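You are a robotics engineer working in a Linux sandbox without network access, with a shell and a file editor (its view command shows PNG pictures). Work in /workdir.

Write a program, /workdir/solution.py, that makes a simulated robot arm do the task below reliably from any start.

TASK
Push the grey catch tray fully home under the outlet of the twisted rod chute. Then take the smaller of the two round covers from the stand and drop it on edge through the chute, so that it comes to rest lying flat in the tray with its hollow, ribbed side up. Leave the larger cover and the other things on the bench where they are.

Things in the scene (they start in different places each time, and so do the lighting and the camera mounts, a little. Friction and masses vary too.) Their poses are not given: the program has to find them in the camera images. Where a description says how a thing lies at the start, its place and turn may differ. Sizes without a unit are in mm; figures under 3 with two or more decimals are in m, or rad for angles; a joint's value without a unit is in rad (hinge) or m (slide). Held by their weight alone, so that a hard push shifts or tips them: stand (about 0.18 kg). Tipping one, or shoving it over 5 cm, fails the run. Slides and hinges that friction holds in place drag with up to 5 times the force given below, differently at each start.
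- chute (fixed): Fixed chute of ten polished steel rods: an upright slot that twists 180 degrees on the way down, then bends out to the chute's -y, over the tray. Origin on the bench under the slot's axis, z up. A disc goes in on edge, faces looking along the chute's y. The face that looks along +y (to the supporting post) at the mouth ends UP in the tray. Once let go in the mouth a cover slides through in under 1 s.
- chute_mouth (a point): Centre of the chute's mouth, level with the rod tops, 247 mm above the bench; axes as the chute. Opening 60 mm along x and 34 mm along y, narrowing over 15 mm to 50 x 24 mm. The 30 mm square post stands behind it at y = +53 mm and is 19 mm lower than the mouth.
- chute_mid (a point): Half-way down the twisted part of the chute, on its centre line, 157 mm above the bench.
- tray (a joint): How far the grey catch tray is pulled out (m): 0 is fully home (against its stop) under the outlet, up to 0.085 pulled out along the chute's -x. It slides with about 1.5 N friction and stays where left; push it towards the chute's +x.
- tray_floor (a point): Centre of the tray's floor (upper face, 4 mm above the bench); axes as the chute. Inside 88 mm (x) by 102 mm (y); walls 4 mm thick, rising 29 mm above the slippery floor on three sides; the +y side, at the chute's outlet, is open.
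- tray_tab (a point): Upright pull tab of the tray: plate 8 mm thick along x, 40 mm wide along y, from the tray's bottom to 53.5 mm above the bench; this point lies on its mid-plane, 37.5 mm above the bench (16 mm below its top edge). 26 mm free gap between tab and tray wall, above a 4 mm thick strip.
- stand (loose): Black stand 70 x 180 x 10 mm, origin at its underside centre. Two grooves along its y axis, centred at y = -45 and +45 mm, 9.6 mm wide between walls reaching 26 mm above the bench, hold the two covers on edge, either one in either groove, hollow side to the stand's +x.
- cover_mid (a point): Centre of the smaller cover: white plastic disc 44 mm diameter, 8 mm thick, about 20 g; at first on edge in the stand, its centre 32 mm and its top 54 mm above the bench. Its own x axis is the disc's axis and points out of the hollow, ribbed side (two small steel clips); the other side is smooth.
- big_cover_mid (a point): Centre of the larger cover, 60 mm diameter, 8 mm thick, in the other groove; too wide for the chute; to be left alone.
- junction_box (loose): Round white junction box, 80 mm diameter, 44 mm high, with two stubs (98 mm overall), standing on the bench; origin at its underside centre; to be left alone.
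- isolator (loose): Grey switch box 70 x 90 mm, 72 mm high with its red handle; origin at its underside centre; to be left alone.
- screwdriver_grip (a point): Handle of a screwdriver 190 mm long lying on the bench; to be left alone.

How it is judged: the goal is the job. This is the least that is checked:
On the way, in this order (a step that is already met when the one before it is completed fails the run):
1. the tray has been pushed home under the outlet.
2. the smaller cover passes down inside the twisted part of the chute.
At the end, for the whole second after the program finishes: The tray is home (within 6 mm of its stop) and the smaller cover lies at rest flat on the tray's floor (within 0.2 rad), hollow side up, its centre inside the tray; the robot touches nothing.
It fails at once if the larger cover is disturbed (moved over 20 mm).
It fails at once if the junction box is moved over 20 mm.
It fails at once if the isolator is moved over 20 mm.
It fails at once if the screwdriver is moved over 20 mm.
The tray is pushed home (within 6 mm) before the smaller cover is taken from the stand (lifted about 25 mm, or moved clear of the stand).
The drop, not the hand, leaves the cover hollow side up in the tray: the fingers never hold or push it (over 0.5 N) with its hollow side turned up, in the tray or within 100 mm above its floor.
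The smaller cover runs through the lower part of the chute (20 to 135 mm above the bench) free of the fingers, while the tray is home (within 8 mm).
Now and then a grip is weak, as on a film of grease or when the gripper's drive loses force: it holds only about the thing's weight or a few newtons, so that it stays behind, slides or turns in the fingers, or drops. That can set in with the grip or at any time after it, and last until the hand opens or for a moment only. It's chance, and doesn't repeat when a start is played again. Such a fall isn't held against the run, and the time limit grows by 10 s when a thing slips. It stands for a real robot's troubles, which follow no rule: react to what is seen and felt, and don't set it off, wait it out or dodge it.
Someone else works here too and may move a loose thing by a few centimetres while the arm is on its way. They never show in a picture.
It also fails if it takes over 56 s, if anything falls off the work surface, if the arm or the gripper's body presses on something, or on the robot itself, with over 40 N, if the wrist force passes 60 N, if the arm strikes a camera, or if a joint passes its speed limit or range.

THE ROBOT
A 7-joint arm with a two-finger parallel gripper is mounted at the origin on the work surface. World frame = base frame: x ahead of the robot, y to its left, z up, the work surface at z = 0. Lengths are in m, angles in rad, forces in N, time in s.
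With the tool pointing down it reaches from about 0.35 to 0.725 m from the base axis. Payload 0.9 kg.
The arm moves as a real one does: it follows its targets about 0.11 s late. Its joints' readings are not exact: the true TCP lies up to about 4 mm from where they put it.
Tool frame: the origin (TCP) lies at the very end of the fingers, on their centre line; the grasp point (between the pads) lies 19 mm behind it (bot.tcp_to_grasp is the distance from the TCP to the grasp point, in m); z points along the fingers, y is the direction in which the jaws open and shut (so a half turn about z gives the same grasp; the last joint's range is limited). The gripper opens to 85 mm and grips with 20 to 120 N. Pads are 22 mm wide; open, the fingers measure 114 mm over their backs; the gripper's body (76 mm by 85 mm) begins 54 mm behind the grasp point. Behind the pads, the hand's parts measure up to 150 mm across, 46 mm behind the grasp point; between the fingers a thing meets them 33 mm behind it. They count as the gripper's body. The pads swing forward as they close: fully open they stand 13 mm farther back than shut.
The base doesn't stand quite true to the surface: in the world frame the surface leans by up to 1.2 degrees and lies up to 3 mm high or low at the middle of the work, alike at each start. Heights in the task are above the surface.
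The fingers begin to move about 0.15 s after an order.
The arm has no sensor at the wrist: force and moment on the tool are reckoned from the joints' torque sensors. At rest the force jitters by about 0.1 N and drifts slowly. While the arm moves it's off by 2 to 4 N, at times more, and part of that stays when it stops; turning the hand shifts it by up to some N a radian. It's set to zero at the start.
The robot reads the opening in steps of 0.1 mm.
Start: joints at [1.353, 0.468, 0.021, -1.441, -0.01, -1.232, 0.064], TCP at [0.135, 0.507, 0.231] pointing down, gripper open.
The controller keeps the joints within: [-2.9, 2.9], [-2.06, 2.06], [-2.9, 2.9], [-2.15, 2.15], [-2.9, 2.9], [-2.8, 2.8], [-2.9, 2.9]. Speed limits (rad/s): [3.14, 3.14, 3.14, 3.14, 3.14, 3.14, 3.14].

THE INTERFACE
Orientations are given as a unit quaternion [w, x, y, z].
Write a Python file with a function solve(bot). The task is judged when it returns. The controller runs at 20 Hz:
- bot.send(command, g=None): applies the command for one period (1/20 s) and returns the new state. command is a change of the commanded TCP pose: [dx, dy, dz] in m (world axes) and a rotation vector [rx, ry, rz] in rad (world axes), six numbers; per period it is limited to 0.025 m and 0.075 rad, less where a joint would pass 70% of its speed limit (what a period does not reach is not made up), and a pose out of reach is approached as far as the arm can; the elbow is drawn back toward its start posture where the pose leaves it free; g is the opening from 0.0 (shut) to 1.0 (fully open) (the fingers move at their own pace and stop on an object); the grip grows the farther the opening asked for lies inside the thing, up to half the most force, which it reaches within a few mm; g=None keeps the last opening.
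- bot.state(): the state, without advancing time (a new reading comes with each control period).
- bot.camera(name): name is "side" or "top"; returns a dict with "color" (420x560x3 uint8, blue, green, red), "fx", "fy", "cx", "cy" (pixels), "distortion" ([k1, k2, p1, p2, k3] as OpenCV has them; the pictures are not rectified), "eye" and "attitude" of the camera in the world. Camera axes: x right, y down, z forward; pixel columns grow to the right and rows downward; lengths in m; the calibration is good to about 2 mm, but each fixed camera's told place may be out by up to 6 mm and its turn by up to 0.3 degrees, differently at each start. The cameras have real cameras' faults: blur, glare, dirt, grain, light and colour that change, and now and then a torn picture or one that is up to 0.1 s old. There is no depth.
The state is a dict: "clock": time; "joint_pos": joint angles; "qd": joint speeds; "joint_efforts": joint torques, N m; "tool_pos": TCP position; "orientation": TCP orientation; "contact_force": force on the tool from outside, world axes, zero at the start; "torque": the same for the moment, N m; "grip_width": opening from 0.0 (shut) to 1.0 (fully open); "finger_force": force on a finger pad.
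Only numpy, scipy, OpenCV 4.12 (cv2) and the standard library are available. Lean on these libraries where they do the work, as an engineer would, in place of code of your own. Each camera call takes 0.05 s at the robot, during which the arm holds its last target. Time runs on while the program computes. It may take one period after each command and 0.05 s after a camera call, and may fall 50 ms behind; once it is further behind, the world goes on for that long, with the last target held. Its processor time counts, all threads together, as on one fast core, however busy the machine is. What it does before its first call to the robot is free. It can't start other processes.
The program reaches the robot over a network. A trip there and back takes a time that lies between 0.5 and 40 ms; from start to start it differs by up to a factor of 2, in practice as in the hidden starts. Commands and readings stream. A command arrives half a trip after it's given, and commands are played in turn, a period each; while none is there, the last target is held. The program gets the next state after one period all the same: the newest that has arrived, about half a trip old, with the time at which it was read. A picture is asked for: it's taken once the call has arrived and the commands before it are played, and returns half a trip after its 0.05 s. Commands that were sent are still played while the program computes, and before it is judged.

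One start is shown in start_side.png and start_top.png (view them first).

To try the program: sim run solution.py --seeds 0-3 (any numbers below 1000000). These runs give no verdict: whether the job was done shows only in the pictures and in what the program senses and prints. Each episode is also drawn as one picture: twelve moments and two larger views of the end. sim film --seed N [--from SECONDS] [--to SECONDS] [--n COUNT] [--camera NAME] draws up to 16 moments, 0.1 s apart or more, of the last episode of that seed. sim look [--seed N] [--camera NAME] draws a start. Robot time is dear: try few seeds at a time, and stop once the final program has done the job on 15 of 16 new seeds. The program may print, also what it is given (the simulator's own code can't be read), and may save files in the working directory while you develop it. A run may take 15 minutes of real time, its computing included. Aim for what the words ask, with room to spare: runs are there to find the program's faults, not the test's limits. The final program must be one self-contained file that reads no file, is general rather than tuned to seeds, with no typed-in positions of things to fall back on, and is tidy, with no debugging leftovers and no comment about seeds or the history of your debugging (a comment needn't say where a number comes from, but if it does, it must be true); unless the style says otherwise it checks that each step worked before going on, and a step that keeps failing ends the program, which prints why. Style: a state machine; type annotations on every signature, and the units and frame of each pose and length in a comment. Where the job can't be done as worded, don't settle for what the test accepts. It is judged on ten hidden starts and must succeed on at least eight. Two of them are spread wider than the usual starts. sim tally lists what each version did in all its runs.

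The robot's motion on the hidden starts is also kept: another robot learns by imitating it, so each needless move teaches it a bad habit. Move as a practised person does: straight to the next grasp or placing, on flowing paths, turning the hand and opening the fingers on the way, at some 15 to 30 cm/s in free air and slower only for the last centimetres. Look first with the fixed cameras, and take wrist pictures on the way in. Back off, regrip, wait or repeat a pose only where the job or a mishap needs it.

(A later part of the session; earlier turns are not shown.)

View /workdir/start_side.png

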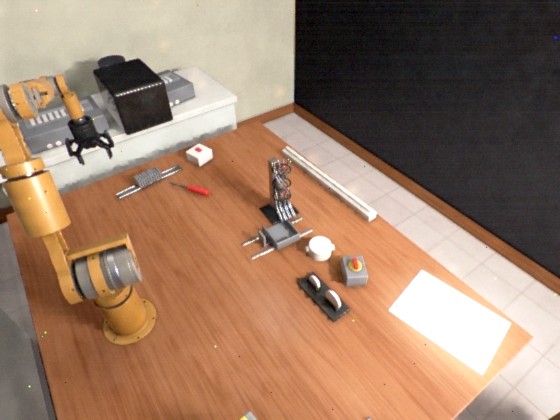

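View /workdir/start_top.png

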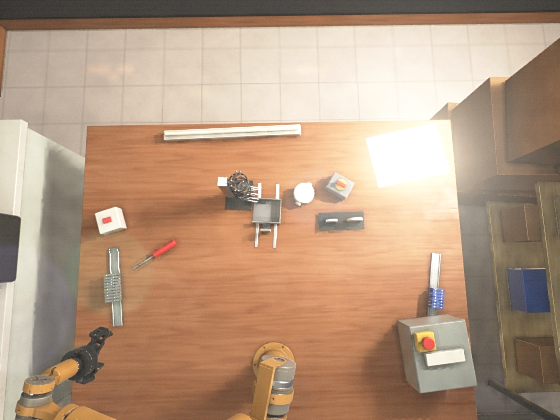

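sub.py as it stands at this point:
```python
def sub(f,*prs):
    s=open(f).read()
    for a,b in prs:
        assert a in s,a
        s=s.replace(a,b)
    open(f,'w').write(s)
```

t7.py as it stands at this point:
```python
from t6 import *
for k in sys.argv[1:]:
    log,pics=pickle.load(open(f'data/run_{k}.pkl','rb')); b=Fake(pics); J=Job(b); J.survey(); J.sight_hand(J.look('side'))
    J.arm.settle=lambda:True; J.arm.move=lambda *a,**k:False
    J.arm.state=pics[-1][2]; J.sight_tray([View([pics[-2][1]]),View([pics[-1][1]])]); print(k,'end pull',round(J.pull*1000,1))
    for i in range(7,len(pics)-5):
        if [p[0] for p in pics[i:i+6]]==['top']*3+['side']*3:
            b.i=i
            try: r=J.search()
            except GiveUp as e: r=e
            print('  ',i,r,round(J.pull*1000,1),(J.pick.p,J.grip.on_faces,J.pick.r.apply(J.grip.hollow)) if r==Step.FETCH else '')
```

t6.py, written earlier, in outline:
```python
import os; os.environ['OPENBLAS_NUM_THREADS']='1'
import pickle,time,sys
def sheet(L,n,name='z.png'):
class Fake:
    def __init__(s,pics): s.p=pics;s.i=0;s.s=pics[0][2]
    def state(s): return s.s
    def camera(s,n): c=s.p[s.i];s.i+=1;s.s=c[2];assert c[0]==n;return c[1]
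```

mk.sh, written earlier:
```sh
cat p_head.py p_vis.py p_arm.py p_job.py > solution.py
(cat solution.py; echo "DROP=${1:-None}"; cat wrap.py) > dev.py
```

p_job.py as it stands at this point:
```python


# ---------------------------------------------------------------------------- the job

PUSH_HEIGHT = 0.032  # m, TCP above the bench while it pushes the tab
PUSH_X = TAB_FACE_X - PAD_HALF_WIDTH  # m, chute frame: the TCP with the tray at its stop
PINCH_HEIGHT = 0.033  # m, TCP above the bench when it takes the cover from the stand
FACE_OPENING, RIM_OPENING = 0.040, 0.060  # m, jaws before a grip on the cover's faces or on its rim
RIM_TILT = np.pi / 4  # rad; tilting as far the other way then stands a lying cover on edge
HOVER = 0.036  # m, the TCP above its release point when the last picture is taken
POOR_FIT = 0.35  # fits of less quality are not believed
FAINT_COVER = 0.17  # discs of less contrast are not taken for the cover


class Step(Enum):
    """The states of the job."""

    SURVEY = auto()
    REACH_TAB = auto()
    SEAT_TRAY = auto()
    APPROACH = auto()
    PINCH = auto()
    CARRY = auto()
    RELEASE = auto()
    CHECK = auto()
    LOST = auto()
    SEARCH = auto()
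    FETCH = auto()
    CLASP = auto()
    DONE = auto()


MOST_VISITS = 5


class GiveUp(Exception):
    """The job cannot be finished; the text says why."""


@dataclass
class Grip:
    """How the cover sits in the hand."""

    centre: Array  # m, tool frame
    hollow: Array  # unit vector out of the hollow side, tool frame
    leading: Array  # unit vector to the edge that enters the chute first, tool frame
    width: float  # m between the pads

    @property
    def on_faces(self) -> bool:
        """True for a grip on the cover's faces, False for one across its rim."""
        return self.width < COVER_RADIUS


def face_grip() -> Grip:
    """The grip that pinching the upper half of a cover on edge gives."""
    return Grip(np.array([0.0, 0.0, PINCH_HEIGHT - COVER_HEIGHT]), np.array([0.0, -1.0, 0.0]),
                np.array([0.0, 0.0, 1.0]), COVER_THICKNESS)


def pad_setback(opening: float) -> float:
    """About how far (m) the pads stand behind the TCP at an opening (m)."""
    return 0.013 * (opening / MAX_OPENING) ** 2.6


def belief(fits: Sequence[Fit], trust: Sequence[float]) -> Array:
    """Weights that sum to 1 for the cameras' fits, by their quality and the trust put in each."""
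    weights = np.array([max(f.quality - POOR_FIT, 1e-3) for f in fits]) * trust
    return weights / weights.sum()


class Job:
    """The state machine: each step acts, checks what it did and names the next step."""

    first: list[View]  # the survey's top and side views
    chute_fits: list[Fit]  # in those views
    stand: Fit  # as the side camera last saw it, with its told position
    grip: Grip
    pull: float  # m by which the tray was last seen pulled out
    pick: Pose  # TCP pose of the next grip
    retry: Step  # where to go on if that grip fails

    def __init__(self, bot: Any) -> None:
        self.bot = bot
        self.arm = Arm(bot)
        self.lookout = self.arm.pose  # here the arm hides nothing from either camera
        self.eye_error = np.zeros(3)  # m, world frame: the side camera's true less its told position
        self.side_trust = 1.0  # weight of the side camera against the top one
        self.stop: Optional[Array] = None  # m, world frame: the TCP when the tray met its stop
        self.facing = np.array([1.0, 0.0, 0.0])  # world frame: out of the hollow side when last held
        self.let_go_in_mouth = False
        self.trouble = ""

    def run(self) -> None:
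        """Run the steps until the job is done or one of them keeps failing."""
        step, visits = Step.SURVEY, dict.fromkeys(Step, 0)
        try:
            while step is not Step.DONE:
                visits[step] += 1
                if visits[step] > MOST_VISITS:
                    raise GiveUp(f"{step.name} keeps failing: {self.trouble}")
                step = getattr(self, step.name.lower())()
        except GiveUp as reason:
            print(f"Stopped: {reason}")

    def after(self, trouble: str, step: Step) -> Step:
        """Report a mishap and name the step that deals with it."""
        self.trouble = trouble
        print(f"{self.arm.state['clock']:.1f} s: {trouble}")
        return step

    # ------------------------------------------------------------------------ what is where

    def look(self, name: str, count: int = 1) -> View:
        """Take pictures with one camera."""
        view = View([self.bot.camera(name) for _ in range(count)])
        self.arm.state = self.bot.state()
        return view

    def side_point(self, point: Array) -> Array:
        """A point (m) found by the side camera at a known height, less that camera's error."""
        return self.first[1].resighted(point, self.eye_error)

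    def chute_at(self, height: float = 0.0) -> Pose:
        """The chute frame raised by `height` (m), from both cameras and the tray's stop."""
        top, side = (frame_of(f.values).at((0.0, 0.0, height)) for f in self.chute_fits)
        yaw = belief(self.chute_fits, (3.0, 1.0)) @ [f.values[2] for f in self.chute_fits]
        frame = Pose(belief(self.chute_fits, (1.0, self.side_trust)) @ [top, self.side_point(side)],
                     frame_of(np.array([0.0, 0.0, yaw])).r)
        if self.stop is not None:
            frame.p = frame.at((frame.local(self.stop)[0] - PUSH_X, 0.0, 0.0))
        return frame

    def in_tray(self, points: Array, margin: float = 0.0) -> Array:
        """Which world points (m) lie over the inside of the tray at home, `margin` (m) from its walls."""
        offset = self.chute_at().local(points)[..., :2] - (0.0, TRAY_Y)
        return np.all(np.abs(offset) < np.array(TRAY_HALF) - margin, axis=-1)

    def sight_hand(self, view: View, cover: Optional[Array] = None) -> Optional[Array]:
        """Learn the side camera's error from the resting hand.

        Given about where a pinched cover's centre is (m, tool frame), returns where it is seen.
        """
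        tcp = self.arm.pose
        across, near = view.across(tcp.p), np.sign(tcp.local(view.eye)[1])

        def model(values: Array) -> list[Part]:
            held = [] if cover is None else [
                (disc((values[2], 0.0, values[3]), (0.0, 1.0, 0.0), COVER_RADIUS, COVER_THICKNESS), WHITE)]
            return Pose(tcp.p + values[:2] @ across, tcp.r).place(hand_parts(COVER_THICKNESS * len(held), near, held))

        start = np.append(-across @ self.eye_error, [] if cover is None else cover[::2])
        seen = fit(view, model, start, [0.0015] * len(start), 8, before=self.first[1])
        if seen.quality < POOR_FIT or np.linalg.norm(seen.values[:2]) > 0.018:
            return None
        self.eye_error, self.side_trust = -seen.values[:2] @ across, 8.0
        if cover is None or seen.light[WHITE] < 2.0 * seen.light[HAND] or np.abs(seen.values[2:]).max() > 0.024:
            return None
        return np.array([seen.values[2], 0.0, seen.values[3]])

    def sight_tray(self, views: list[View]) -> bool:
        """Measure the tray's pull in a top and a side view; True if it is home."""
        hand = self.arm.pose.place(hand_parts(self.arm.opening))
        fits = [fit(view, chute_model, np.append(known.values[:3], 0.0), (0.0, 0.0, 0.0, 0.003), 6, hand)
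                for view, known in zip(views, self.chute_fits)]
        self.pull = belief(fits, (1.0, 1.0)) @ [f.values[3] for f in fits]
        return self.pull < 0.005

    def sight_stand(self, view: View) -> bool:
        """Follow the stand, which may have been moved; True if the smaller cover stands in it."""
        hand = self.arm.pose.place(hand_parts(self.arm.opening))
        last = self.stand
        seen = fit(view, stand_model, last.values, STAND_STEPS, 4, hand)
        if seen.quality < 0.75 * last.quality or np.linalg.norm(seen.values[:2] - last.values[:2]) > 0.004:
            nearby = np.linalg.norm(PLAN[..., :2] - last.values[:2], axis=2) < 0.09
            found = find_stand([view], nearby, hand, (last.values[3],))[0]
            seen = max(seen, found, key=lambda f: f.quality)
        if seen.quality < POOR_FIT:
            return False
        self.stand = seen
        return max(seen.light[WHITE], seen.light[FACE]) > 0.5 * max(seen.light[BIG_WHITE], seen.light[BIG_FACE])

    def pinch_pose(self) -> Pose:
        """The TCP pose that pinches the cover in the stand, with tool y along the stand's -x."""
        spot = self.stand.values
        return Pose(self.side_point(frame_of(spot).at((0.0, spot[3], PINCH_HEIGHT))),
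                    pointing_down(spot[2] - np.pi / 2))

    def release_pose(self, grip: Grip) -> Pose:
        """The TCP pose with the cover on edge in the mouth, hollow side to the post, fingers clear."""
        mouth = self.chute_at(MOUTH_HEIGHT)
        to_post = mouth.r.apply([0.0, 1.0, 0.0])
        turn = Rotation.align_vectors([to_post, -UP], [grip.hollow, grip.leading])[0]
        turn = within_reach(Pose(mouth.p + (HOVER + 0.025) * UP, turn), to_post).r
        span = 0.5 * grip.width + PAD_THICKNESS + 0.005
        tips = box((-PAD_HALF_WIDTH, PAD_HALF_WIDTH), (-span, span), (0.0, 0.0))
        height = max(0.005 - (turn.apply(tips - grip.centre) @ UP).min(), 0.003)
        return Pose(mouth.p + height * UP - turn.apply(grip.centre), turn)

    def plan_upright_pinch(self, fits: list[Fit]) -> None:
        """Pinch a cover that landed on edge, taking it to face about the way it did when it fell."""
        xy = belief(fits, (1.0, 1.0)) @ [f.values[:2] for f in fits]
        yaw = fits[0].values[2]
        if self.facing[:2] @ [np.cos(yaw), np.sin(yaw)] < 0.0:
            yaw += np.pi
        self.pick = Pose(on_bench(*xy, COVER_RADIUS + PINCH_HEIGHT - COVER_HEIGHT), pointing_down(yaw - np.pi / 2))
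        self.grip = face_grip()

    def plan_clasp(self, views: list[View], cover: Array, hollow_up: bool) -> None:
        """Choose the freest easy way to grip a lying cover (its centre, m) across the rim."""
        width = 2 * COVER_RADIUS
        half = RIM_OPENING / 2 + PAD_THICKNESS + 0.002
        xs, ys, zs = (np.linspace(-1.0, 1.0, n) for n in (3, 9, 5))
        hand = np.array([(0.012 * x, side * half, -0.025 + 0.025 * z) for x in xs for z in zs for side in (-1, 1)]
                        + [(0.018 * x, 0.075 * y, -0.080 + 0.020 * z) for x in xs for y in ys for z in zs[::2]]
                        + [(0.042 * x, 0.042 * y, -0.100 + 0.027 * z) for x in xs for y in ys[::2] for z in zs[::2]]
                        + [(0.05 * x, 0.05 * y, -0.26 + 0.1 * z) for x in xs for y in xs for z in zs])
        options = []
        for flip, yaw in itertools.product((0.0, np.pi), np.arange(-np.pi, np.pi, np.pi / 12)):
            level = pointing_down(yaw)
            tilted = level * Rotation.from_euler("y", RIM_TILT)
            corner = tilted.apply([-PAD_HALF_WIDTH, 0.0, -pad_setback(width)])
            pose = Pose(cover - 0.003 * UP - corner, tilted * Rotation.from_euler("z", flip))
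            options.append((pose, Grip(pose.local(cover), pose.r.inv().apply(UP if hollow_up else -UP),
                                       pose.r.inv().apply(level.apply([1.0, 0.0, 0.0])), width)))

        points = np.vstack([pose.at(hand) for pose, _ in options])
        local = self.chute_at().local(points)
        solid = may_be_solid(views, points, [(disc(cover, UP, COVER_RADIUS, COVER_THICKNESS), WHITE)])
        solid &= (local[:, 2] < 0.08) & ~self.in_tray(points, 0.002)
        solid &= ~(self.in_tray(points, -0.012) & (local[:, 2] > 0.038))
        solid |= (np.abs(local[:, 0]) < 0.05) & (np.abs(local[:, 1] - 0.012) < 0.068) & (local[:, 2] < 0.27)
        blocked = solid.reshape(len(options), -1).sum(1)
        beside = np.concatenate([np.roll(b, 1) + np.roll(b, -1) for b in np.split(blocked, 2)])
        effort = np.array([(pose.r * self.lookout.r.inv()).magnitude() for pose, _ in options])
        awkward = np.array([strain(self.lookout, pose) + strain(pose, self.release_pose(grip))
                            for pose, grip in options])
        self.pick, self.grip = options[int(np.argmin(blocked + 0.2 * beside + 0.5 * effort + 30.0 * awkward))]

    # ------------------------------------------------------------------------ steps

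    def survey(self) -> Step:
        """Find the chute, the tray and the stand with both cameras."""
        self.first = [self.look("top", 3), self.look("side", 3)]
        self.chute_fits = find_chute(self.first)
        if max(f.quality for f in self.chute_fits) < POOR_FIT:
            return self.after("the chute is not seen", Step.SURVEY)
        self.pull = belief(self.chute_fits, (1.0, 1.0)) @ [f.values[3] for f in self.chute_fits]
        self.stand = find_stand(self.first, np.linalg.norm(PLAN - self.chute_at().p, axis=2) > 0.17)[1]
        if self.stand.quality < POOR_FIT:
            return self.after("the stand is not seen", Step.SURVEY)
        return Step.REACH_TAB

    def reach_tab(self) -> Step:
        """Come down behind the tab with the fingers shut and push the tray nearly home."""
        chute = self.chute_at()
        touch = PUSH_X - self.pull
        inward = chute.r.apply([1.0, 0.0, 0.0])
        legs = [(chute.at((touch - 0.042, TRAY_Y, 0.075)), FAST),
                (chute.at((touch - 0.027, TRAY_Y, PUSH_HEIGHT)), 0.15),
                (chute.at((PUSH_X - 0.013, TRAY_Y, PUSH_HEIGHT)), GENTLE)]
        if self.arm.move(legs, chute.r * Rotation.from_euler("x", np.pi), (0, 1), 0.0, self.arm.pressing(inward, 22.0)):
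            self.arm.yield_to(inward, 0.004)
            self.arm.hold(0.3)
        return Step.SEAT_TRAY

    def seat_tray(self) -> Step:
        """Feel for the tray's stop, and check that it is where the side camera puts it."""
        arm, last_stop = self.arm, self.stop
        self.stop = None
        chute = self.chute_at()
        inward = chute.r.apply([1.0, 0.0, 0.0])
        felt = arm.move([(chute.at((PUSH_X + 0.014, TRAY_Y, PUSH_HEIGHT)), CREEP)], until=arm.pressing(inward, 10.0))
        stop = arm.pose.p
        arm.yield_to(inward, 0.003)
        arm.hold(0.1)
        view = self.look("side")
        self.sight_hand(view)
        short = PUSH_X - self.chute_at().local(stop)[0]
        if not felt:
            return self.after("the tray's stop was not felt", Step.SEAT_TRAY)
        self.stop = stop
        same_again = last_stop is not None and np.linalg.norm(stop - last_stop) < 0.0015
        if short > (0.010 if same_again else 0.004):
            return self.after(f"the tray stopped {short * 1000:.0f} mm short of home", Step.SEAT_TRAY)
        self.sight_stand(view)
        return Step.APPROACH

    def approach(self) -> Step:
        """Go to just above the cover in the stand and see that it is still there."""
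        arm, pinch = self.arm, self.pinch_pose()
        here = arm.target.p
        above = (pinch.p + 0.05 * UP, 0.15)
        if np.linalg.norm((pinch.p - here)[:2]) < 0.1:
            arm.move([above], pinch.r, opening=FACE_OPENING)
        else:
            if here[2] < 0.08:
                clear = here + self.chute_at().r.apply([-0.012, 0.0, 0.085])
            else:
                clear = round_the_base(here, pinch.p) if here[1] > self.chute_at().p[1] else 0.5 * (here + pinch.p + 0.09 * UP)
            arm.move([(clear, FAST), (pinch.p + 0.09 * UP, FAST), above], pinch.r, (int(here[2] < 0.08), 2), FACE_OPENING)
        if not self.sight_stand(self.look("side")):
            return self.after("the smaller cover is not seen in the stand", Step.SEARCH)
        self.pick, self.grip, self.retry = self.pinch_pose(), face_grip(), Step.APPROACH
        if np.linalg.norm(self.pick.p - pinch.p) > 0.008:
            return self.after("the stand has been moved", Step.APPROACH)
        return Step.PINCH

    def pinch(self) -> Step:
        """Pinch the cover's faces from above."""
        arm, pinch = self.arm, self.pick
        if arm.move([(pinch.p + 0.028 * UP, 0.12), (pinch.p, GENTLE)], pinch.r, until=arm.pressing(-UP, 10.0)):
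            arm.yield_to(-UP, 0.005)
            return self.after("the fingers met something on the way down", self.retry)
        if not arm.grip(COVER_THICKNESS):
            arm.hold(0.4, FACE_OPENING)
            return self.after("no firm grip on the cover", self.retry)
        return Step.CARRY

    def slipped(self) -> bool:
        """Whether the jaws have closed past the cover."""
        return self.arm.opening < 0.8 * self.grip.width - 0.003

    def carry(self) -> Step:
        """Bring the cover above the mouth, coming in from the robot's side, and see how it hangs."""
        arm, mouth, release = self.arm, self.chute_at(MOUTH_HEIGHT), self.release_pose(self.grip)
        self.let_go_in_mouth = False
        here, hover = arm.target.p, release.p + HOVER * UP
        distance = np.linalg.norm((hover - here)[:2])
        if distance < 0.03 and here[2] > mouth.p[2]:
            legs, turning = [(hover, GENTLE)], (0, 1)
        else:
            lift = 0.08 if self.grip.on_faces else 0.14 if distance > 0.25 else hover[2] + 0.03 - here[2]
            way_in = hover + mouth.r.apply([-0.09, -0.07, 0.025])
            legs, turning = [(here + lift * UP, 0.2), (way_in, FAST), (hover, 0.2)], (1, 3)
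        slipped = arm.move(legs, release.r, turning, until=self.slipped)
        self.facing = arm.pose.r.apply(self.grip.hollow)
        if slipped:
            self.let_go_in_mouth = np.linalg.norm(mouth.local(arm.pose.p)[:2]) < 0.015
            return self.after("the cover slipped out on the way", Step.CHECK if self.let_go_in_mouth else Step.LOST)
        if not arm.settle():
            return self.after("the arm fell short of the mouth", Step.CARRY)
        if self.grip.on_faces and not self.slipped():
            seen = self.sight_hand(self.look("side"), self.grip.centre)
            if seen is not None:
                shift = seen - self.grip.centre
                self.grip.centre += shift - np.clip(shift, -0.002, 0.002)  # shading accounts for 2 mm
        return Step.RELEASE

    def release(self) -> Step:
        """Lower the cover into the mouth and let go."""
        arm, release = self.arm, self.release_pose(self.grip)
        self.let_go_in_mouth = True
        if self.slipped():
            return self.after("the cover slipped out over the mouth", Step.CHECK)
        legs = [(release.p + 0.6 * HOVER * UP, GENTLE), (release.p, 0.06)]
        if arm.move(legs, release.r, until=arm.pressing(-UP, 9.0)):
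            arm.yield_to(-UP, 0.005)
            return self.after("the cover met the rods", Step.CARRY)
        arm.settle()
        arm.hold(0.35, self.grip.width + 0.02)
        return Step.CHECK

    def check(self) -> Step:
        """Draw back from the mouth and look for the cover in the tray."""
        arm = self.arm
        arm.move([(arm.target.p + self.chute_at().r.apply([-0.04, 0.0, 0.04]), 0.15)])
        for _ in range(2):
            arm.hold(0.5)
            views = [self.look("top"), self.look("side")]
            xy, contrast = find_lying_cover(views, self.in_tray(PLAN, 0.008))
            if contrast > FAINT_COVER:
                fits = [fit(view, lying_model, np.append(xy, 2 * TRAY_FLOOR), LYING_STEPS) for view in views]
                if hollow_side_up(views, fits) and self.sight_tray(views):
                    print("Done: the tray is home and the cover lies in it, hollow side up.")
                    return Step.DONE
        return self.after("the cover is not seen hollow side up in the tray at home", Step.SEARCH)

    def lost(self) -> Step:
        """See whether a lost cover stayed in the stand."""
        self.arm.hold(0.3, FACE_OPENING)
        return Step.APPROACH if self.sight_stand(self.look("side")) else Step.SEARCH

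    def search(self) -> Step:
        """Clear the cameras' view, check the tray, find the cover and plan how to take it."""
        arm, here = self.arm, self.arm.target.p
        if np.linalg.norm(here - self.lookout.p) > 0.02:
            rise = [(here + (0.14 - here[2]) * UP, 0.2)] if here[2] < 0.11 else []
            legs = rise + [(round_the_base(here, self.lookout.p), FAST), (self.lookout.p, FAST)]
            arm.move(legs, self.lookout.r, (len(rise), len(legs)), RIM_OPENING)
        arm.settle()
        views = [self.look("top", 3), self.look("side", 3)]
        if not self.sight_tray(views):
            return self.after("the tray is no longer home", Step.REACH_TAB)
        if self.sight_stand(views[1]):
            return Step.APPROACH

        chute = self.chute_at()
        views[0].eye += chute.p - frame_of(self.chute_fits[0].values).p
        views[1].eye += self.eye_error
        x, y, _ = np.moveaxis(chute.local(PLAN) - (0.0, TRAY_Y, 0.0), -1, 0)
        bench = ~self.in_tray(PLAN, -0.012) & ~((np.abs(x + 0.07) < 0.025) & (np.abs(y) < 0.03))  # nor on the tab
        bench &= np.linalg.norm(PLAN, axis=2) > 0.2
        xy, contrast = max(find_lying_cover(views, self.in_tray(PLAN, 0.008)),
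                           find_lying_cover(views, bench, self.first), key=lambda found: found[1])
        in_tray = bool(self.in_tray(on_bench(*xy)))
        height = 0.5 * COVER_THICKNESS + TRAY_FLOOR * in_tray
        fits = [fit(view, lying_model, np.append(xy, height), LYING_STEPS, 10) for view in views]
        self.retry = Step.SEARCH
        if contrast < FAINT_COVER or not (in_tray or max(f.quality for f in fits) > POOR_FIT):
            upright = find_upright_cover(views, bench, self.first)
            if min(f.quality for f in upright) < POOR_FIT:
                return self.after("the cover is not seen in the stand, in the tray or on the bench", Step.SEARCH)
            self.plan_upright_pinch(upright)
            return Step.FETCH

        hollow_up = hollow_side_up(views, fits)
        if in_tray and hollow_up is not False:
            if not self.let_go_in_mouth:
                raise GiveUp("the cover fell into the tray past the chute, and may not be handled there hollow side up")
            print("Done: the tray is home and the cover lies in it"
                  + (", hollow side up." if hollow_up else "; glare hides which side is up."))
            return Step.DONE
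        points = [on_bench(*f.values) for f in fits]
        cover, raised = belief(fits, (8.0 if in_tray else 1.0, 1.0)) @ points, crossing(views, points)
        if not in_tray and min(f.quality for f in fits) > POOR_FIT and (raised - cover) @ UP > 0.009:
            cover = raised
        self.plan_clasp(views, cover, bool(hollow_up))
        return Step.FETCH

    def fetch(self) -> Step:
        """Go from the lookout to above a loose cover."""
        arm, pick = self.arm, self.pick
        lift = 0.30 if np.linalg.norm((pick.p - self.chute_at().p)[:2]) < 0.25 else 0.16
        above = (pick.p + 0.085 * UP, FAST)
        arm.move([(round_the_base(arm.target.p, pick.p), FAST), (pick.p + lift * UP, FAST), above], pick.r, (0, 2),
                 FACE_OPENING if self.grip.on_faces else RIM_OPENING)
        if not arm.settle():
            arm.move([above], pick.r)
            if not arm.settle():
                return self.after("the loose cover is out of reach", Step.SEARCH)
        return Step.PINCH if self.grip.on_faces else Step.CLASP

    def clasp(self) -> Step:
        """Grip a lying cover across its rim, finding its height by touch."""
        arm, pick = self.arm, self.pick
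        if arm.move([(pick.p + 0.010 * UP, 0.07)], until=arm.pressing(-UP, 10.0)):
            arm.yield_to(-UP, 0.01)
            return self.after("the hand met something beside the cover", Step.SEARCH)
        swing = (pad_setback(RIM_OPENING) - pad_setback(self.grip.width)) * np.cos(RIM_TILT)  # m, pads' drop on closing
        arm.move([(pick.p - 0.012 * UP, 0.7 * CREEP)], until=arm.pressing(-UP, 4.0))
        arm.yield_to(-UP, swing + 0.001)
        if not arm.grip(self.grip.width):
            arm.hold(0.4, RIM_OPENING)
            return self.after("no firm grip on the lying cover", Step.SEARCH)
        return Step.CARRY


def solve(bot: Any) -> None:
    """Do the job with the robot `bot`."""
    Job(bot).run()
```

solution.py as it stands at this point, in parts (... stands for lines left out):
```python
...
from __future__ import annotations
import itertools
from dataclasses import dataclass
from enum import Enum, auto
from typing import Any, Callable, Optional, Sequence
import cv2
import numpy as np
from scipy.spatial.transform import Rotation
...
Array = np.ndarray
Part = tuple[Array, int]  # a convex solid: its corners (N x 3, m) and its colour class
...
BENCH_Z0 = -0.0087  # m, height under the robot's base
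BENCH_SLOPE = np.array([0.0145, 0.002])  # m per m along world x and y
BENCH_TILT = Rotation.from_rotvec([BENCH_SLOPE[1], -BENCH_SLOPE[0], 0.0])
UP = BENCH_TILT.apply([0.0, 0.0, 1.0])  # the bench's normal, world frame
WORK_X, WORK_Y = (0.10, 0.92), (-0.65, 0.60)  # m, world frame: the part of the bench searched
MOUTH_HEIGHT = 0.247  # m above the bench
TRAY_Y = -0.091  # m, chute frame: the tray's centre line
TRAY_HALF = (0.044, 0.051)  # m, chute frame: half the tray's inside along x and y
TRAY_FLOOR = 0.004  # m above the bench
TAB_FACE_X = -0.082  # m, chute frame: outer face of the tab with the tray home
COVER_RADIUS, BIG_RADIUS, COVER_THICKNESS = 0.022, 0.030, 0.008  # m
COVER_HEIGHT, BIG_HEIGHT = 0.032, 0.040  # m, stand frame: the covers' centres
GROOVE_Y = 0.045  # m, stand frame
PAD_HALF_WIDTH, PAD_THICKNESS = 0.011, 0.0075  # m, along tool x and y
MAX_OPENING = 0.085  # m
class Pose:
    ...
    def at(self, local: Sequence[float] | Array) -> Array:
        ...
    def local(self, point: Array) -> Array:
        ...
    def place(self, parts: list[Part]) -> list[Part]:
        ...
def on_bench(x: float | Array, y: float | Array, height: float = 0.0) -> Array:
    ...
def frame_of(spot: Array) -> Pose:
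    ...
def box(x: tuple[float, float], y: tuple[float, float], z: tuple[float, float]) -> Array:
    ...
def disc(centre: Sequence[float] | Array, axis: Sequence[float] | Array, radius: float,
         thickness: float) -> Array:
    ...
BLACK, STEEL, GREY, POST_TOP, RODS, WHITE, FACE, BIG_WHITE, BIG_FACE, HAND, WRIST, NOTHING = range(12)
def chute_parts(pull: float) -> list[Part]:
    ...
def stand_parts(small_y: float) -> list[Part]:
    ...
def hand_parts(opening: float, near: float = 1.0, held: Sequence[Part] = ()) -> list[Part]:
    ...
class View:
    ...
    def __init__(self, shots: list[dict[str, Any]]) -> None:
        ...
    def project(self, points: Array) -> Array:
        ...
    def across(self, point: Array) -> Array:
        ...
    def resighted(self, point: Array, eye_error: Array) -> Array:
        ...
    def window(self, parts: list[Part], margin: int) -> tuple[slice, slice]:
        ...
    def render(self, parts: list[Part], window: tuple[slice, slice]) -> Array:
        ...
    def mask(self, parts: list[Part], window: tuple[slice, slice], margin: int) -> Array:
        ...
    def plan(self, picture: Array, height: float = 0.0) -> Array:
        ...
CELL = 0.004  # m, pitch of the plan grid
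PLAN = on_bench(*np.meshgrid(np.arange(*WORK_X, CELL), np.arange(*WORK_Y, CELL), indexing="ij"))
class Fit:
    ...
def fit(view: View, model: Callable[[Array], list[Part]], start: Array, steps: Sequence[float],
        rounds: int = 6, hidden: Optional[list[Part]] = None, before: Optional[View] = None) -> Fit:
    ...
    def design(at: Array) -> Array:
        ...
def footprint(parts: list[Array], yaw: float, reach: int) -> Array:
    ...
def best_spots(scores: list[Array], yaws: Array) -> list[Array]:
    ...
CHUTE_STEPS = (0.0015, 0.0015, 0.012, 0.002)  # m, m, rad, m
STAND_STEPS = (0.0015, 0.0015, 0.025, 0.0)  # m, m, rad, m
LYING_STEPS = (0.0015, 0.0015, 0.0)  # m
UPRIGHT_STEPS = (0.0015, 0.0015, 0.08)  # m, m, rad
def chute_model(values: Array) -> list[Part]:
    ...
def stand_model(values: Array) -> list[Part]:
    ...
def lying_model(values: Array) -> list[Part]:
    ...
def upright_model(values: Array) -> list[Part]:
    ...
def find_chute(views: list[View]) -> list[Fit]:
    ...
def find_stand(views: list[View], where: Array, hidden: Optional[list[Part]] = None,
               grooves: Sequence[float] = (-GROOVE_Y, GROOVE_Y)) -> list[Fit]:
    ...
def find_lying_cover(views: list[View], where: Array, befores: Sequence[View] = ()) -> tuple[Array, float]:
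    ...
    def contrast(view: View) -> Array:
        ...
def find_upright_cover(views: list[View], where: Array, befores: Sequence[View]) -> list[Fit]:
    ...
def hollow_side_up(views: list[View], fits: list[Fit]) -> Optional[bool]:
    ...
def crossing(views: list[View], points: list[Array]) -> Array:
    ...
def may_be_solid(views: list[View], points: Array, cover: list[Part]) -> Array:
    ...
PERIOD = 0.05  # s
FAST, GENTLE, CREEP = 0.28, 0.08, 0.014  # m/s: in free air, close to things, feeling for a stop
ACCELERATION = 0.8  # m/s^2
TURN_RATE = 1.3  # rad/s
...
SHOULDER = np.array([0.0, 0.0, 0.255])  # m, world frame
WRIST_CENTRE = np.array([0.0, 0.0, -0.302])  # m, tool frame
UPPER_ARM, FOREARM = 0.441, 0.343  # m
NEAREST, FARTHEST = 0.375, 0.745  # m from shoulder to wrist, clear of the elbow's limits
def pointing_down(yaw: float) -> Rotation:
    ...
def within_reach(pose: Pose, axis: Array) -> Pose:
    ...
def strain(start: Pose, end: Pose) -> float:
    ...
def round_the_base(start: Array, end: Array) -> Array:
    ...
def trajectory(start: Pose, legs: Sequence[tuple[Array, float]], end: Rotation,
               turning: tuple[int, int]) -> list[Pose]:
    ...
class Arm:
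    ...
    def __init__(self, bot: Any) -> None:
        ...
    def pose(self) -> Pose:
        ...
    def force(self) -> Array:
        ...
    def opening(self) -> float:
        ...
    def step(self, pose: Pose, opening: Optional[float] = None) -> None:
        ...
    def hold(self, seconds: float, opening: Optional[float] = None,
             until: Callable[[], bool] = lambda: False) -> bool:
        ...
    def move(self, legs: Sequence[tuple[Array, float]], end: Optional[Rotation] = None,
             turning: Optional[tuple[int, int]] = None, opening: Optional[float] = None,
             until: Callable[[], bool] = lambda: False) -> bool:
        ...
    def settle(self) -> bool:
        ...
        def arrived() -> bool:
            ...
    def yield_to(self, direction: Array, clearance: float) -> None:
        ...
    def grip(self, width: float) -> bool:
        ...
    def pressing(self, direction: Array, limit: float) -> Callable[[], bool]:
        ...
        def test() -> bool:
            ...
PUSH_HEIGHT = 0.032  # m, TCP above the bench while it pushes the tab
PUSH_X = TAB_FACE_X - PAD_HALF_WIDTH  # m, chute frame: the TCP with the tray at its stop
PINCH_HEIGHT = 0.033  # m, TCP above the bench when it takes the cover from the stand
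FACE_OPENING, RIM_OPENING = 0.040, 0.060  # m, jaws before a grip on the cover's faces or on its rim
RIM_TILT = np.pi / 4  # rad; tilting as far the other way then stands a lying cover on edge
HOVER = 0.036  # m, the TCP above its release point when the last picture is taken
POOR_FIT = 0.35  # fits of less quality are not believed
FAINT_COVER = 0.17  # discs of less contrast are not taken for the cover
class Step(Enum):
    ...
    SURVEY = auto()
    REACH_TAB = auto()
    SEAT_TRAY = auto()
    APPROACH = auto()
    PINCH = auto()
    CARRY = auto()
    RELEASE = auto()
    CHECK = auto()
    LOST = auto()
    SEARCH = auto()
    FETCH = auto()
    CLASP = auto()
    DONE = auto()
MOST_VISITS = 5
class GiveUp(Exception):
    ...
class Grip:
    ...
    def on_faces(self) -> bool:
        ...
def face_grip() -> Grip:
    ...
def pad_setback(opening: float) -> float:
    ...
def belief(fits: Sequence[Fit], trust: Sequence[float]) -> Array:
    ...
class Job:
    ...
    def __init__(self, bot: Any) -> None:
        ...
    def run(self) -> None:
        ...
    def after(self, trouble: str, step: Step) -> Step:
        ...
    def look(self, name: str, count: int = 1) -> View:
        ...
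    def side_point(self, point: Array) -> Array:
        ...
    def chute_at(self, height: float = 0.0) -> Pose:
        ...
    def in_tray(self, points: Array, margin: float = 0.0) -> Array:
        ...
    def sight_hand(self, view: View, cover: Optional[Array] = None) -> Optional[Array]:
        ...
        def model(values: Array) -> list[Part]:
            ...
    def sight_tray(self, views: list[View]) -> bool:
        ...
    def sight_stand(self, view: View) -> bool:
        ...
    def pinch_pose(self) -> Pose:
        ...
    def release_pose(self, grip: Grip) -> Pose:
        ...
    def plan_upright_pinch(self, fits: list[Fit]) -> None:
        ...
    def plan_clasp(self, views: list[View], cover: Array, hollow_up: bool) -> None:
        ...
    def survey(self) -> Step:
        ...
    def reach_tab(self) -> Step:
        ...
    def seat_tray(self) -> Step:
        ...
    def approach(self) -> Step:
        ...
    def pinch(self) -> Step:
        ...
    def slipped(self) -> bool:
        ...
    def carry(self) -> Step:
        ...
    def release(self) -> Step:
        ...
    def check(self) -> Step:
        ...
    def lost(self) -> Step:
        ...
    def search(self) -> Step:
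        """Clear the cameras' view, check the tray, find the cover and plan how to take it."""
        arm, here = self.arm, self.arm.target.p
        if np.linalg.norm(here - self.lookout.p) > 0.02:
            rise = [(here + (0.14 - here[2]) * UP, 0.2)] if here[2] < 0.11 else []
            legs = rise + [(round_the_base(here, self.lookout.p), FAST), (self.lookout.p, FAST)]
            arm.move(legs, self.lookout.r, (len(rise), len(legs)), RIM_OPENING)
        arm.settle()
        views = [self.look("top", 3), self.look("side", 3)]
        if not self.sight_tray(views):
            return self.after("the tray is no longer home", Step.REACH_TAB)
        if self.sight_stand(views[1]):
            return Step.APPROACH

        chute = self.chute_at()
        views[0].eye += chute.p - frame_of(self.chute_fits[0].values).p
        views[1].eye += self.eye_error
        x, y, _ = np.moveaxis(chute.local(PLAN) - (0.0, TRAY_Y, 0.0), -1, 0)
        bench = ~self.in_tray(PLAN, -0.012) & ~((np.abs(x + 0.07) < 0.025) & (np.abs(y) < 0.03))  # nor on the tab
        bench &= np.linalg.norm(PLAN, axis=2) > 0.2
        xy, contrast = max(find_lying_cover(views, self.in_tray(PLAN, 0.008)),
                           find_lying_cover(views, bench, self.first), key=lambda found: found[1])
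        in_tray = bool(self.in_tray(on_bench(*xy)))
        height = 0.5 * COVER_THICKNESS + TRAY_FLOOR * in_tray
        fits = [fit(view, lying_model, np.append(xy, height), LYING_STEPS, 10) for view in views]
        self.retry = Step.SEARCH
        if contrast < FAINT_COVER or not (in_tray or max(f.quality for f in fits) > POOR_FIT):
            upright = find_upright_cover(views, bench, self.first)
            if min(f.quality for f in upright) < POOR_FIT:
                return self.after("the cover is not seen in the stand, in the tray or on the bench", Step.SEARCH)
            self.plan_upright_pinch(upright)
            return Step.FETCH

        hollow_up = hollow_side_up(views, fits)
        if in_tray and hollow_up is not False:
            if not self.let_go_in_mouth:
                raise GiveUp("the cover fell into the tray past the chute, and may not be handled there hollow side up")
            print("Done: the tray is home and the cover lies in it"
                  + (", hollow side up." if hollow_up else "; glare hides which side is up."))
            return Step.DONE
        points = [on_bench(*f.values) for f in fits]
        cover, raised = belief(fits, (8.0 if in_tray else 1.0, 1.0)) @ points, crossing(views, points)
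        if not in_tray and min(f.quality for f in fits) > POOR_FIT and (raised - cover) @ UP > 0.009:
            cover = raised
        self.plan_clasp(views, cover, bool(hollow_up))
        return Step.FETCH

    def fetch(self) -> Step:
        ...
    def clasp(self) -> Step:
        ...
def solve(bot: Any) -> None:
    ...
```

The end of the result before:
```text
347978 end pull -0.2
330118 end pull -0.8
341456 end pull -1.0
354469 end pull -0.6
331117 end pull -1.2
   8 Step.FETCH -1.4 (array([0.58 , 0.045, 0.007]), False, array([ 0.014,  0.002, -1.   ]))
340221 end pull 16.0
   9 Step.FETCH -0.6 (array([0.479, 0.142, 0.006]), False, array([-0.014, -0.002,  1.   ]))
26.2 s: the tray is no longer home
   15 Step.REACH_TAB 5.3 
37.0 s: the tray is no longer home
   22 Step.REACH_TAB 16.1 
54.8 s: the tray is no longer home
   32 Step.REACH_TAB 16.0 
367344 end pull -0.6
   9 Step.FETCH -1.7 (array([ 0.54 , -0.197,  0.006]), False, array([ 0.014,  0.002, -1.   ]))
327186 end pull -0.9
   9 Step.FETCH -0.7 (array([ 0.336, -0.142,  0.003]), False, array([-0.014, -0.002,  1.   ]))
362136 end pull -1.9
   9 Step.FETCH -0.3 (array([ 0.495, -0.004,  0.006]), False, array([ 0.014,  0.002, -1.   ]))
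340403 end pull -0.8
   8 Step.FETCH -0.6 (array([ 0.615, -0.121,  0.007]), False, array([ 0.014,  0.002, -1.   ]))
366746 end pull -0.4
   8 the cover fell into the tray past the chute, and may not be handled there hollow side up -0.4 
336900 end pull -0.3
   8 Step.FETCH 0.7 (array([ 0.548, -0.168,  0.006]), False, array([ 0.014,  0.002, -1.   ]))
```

```bash
cd /workdir; python3 - <<'E'
from sub import sub
sub('p_job.py',('''        if contrast < FAINT_COVER or not (in_tray or max(f.quality for f in fits) > POOR_FIT):
            upright = find_upright_cover(views, bench, self.first)
            if min(f.quality for f in upright) < POOR_FIT:
                return self.after("the cover is not seen in the stand, in the tray or on the bench", Step.SEARCH)
            self.plan_upright_pinch(upright)
            return Step.FETCH
''','''        if contrast < FAINT_COVER or not in_tray:
            upright = find_upright_cover(views, bench, self.first)
            as_lying = np.mean([f.quality for f in fits]) * (contrast >= FAINT_COVER)
            as_upright = np.mean([f.quality for f in upright])
            if max(as_lying, as_upright) < POOR_FIT:
                return self.after("the cover is not seen in the stand, in the tray or on the bench", Step.SEARCH)
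            if as_upright > as_lying:
                self.plan_upright_pinch(upright)
                return Step.FETCH
'''))
E
sh mk.sh; sed -i 's/            if max(as_lying/            print("    ",round(contrast,2),round(as_lying,2),round(as_upright,2),upright[0].values)\n&/' solution.py; python3 t7.py 331117 340221 367344 327186 362136 340403 336900; sh mk.sh
```

```text
331117 end pull -1.2
     0.71 0.59 0.49 [0.574 0.034 0.007]
   8 Step.FETCH -1.4 (array([0.58 , 0.045, 0.007]), False, array([ 0.014,  0.002, -1.   ]))
340221 end pull 16.0
     0.23 0.21 0.31 [0.465 0.115 0.097]
14.8 s: the cover is not seen in the stand, in the tray or on the bench
   9 Step.SEARCH -0.6 
26.2 s: the tray is no longer home
   15 Step.REACH_TAB 5.3 
37.0 s: the tray is no longer home
   22 Step.REACH_TAB 16.1 
54.8 s: the tray is no longer home
   32 Step.REACH_TAB 16.0 
367344 end pull -0.6
     0.81 0.73 0.56 [ 0.532 -0.189 -0.272]
   9 Step.FETCH -1.7 (array([ 0.54 , -0.197,  0.006]), False, array([ 0.014,  0.002, -1.   ]))
327186 end pull -0.9
     0.63 0.94 0.57 [ 0.342 -0.137  1.2  ]
   9 Step.FETCH -0.7 (array([ 0.336, -0.142,  0.003]), False, array([-0.014, -0.002,  1.   ]))
362136 end pull -1.9
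     0.68 0.95 0.63 [ 0.495 -0.004  0.938]
   9 Step.FETCH -0.3 (array([ 0.495, -0.004,  0.006]), False, array([ 0.014,  0.002, -1.   ]))
340403 end pull -0.8
     0.41 0.88 0.64 [ 0.601 -0.112  2.334]
   8 Step.FETCH -0.6 (array([ 0.615, -0.121,  0.007]), False, array([ 0.014,  0.002, -1.   ]))
336900 end pull -0.3
     0.25 0.57 0.17 [0.094 0.211 0.409]
   8 Step.FETCH 0.7 (array([ 0.548, -0.168,  0.006]), False, array([ 0.014,  0.002, -1.   ]))
```

```bash
cd /workdir; python3 - <<'E'
from sub import sub
sub('p_job.py',("as_upright = np.mean([f.quality for f in upright])","as_upright = np.mean([f.quality for f in upright]) * all(f.light.get(WHITE, 0.0) > 1.0 for f in upright)"),
("max(as_lying, as_upright) < POOR_FIT:","max(as_lying, as_upright) < 0.7 * POOR_FIT:  # clutter round so small a thing lowers the quality"),
("bench &= np.linalg.norm(PLAN, axis=2) > 0.2","bench &= np.linalg.norm(PLAN, axis=2) > 0.25"))
E
sh mk.sh; cp dev.py probe.py; cat >> probe.py <<'E'
_rel=Job.release
def release(self):
    arm=self.arm; R=self.release_pose(self.grip); M=self.chute_at(.247); p=R.p-.003*UP
    arm.move([(R.p+.02*UP,.08),(p,.04)],R.r); arm.hold(.3); out=[]
    for ax in([0,1,0],[1,0,0]):
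        for sg in(1,-1):
            d=M.r.apply(ax)*sg
            hit=arm.move([(p+.017*d,.007)],until=arm.pressing(d,3.)); out.append(round(float((arm.pose.p-p)@d*sg*1000),1) if hit else None)
            arm.yield_to(d,.003); arm.move([(p,.03)]); arm.hold(.3)
    print('PROBE y+ y- x+ x-',out); arm.move([(R.p+.03*UP,.08)])
    return _rel(self)
Job.release=release
E
sim run probe.py --seeds 12-15 | grep -v drawn
```

```text
seed 12: ran (27.65 s, 0.82 s of it while the program computed)
  peaks (forces smoothed over 0.04 s; joint_speed as a share of its limit): {'wrist_N': 27.78, 'joint_speed': 0.22}
  printed:
    PROBE y+ y- x+ x- [8.6, -7.5, 7.3, -8.5]
    Done: the tray is home and the cover lies in it, hollow side up.
    KEY 349819 survey@1.2 reach_tab@4.4 seat_tray@6.4 res1.6 [ 6.2 -6.  -2.3] approach@8.8 pinch@10.1 carry@13.5 [ 8.3 -6.7 -2.1][0.  0.  2.2][ 0. -1.  0.] release@24.8 check@26.2 pull-1.5
seed 13: ran (28.02 s, 0.82 s of it while the program computed)
  peaks (forces smoothed over 0.04 s; joint_speed as a share of its limit): {'wrist_N': 21.09, 'joint_speed': 0.22}
  printed:
    PROBE y+ y- x+ x- [9.1, -7.3, 10.7, -8.2]
    Done: the tray is home and the cover lies in it, hollow side up.
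    KEY 364288 survey@1.2 reach_tab@3.9 seat_tray@5.4 res1.9 [ 2.6 -3.1 -2. ] approach@8.3 pinch@9.5 carry@13.4 [ 3.9 -2.7 -1.3][0. 0. 1.][ 0. -1.  0.] release@25.2 check@26.5 pull-0.7
seed 14: ran (28.22 s, 0.84 s of it while the program computed)
  peaks (forces smoothed over 0.04 s; joint_speed as a share of its limit): {'wrist_N': 18.41, 'joint_speed': 0.29}
  printed:
    PROBE y+ y- x+ x- [7.6, -8.8, 6.8, -11.3]
    Done: the tray is home and the cover lies in it, hollow side up.
    KEY 361311 survey@1.3 reach_tab@5.1 seat_tray@6.9 res-1.1 [1.4 1.  1.4] approach@9.5 pinch@10.7 carry@13.6 [ 3.1 -1.   1. ][0.6 0.  1. ][ 0. -1.  0.] release@25.4 check@26.7 pull-1.6
seed 15: ran (29.4 s, 0.87 s of it while the program computed)
  peaks (forces smoothed over 0.04 s; joint_speed as a share of its limit): {'wrist_N': 20.11, 'joint_speed': 0.26}
  printed:
    PROBE y+ y- x+ x- [13.4, -3.2, 6.7, -10.0]
    Done: the tray is home and the cover lies in it, hollow side up.
    KEY 337446 survey@1.2 reach_tab@4.2 seat_tray@5.9 res-0.3 [ 2.4 -0.1  1. ] approach@9.2 pinch@10.4 carry@14.8 [ 3.1 -3.5 -2.6][1.9 0.  3.4][ 0. -1.  0.] release@26.6 check@27.9 pull-0.6
4 run
```

```bash
cd /workdir; cat > t8.py <<'E'
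from t6 import *
L=[];_fit=fit
def fit(view,model,start,steps,rounds=6,hidden=None,before=None):
    f=_fit(view,model,start,steps,rounds,hidden,before)
    if before is not None:
        parts=model(f.values);w=view.window(parts,12);k=6;im=cv2.resize(view.image[w],None,fx=k,fy=k,interpolation=cv2.INTER_CUBIC);o=im.copy()
        for c,_ in parts: cv2.polylines(im,[cv2.convexHull(((view.project(c)-(w[1].start,w[0].start)+.5)*k-.5).round().astype('i4'))],True,(0,255,0),1)
        L.extend([o,im]);print(round(f.quality,2),f.values*1000)
    return f
import t6; t6.fit=fit
for k in sys.argv[1:]:
    log,pics=pickle.load(open(f'data/run_{k}.pkl','rb')); b=Fake(pics); J=Job(b); J.survey(); J.sight_hand(J.look('side')); J.look('side'); J.sight_hand(J.look('side'),face_grip().centre)
sheet(L,4)
E
python3 t8.py 337446 361311
```

View /workdir/z.png

```text
0.81 [ 1.314 -2.212]
0.78 [5.187 1.422 3.858 5.433]
0.78 [-0.43  -2.144]
0.87 [ 2.489 -2.34   2.577 -0.785]
```

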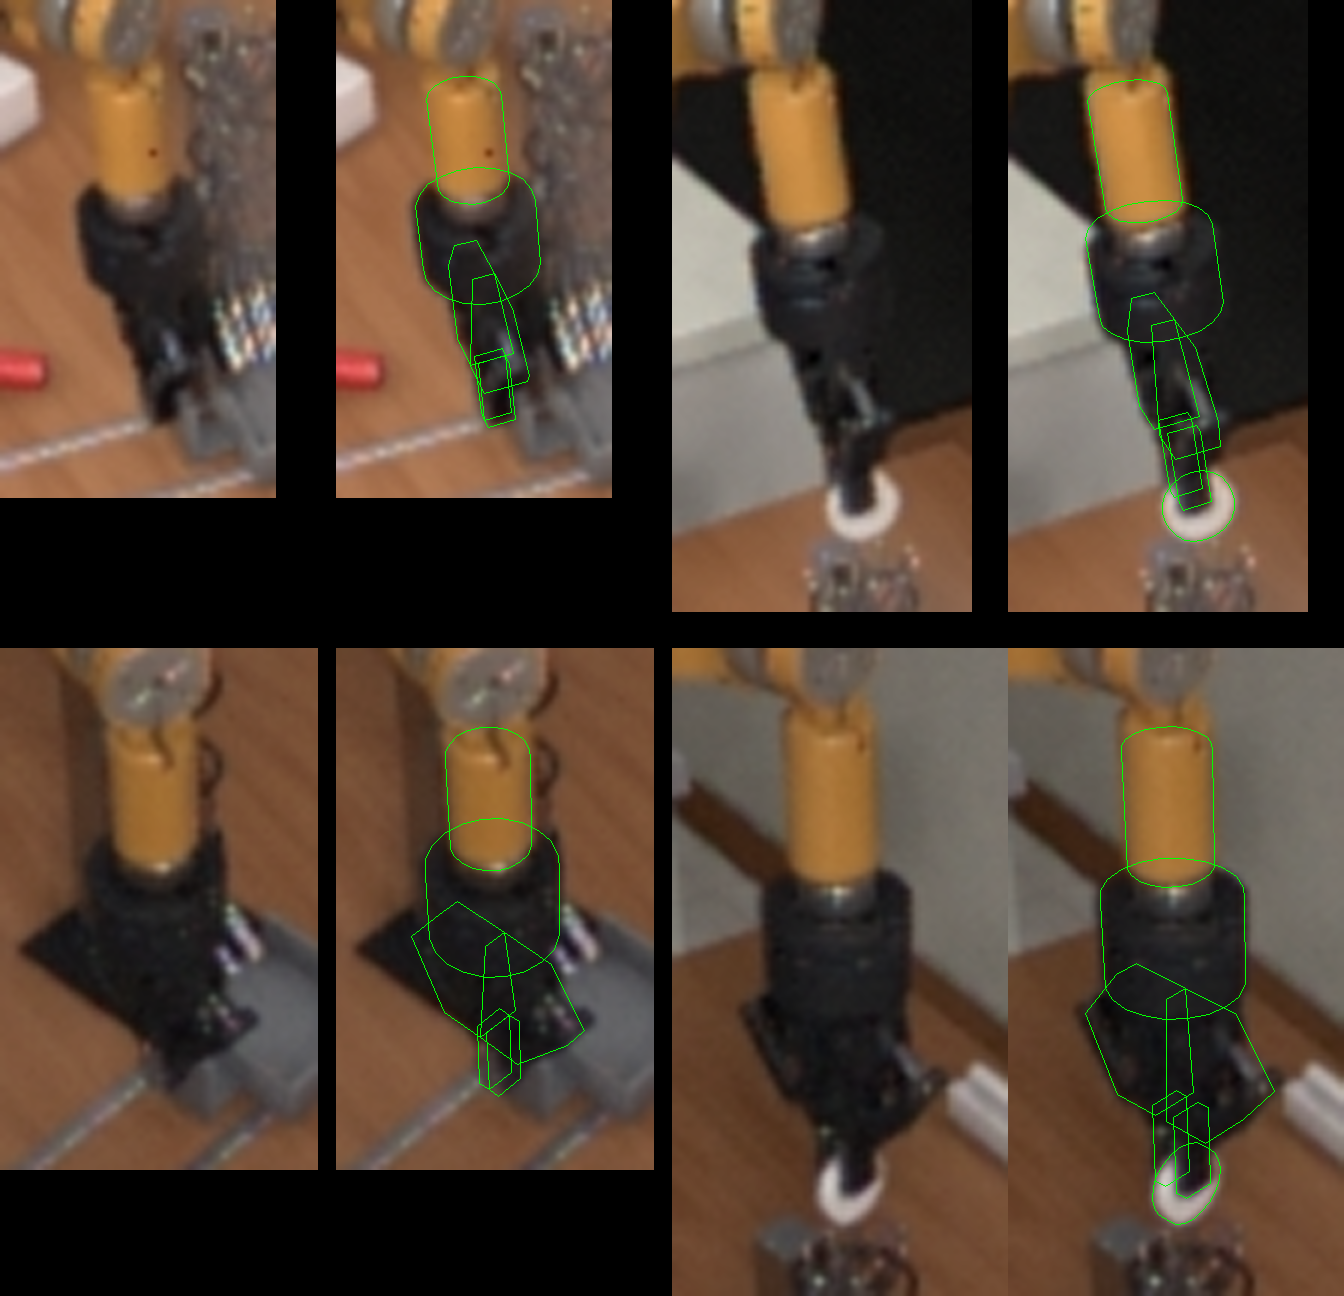

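```bash
cd /workdir; cat > t9.py <<'E'
from t6 import *
import t6
_fit=t6.fit
truth={'349819':.55,'364288':.9,'361311':-.6,'337446':5.1}
K=list(truth)+'347978 330118 341456 354469 331117 340221 367344 327186 362136 340403 366746 336900'.split()
Js=[]
for k in K:
    log,pics=pickle.load(open(f'data/run_{k}.pkl','rb')); b=Fake(pics); J=Job(b); J.survey(); Js.append((k,b,J))
ref={}
for mode in(0,1):
  R=[];D=[]
  for k,b,J in Js:
    def f2(view,model,start,steps,rounds=6,hidden=None,before=None):
        if mode and before is not None: hidden=J.arm.pose.place([(disc((0,0,-.27),(0,0,1.),.025,.04),WRIST)])
        return _fit(view,model,start,steps,rounds,hidden,before)
    t6.fit=f2; b.i=6; J.eye_error=np.zeros(3); J.stop=None
    J.sight_hand(J.look('side')); e1=J.eye_error.copy(); R.append(J.chute_at().local(J.arm.pose.p)[0]-PUSH_X); J.stop=J.arm.pose.p
    m1=J.chute_at(.247)
    if k in K[:8]:
        J.look('side'); c=J.sight_hand(J.look('side'),face_grip().centre); m2=J.chute_at(.247); D.append(J.eye_error-e1)
        if k in truth:
            if not mode: ref[k]=m2.at((0,truth[k]/1000,0))
            print(mode,k,'y err tray/mouth',(m1.local(ref[k])[1]*1000).round(1),(m2.local(ref[k])[1]*1000).round(1),(c*1000).round(1))
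  R=np.array(R)*1000;D=np.array(D)*1000;print(mode,'touch res',R.mean().round(1),R.std().round(1),'mouth-tray',D.mean(0),D.std(0))
E
python3 t9.py
```

```text
0 349819 y err tray/mouth 0.3 0.5 [-0.5  0.   4.2]
0 364288 y err tray/mouth 2.1 0.9 [-1.4  0.   0.5]
0 361311 y err tray/mouth -2.9 -0.6 [ 2.6  0.  -0.8]
0 337446 y err tray/mouth -2.0 5.1 [3.9 0.  5.4]
0 touch res 0.4 1.2 mouth-tray [ 1.551 -1.58  -0.801] [0.711 1.048 1.641]
1 349819 y err tray/mouth -0.5 -0.5 [-0.5  0.   3. ]
1 364288 y err tray/mouth -1.1 -0.9 [-1.4  0.  -1.2]
1 361311 y err tray/mouth -4.1 -1.9 [ 2.7  0.  -2.5]
1 337446 y err tray/mouth -2.4 -1.2 [3.7 0.  0.1]
1 touch res 0.0 1.5 mouth-tray [ 1.824 -1.469 -0.084] [0.682 0.574 0.726]
```

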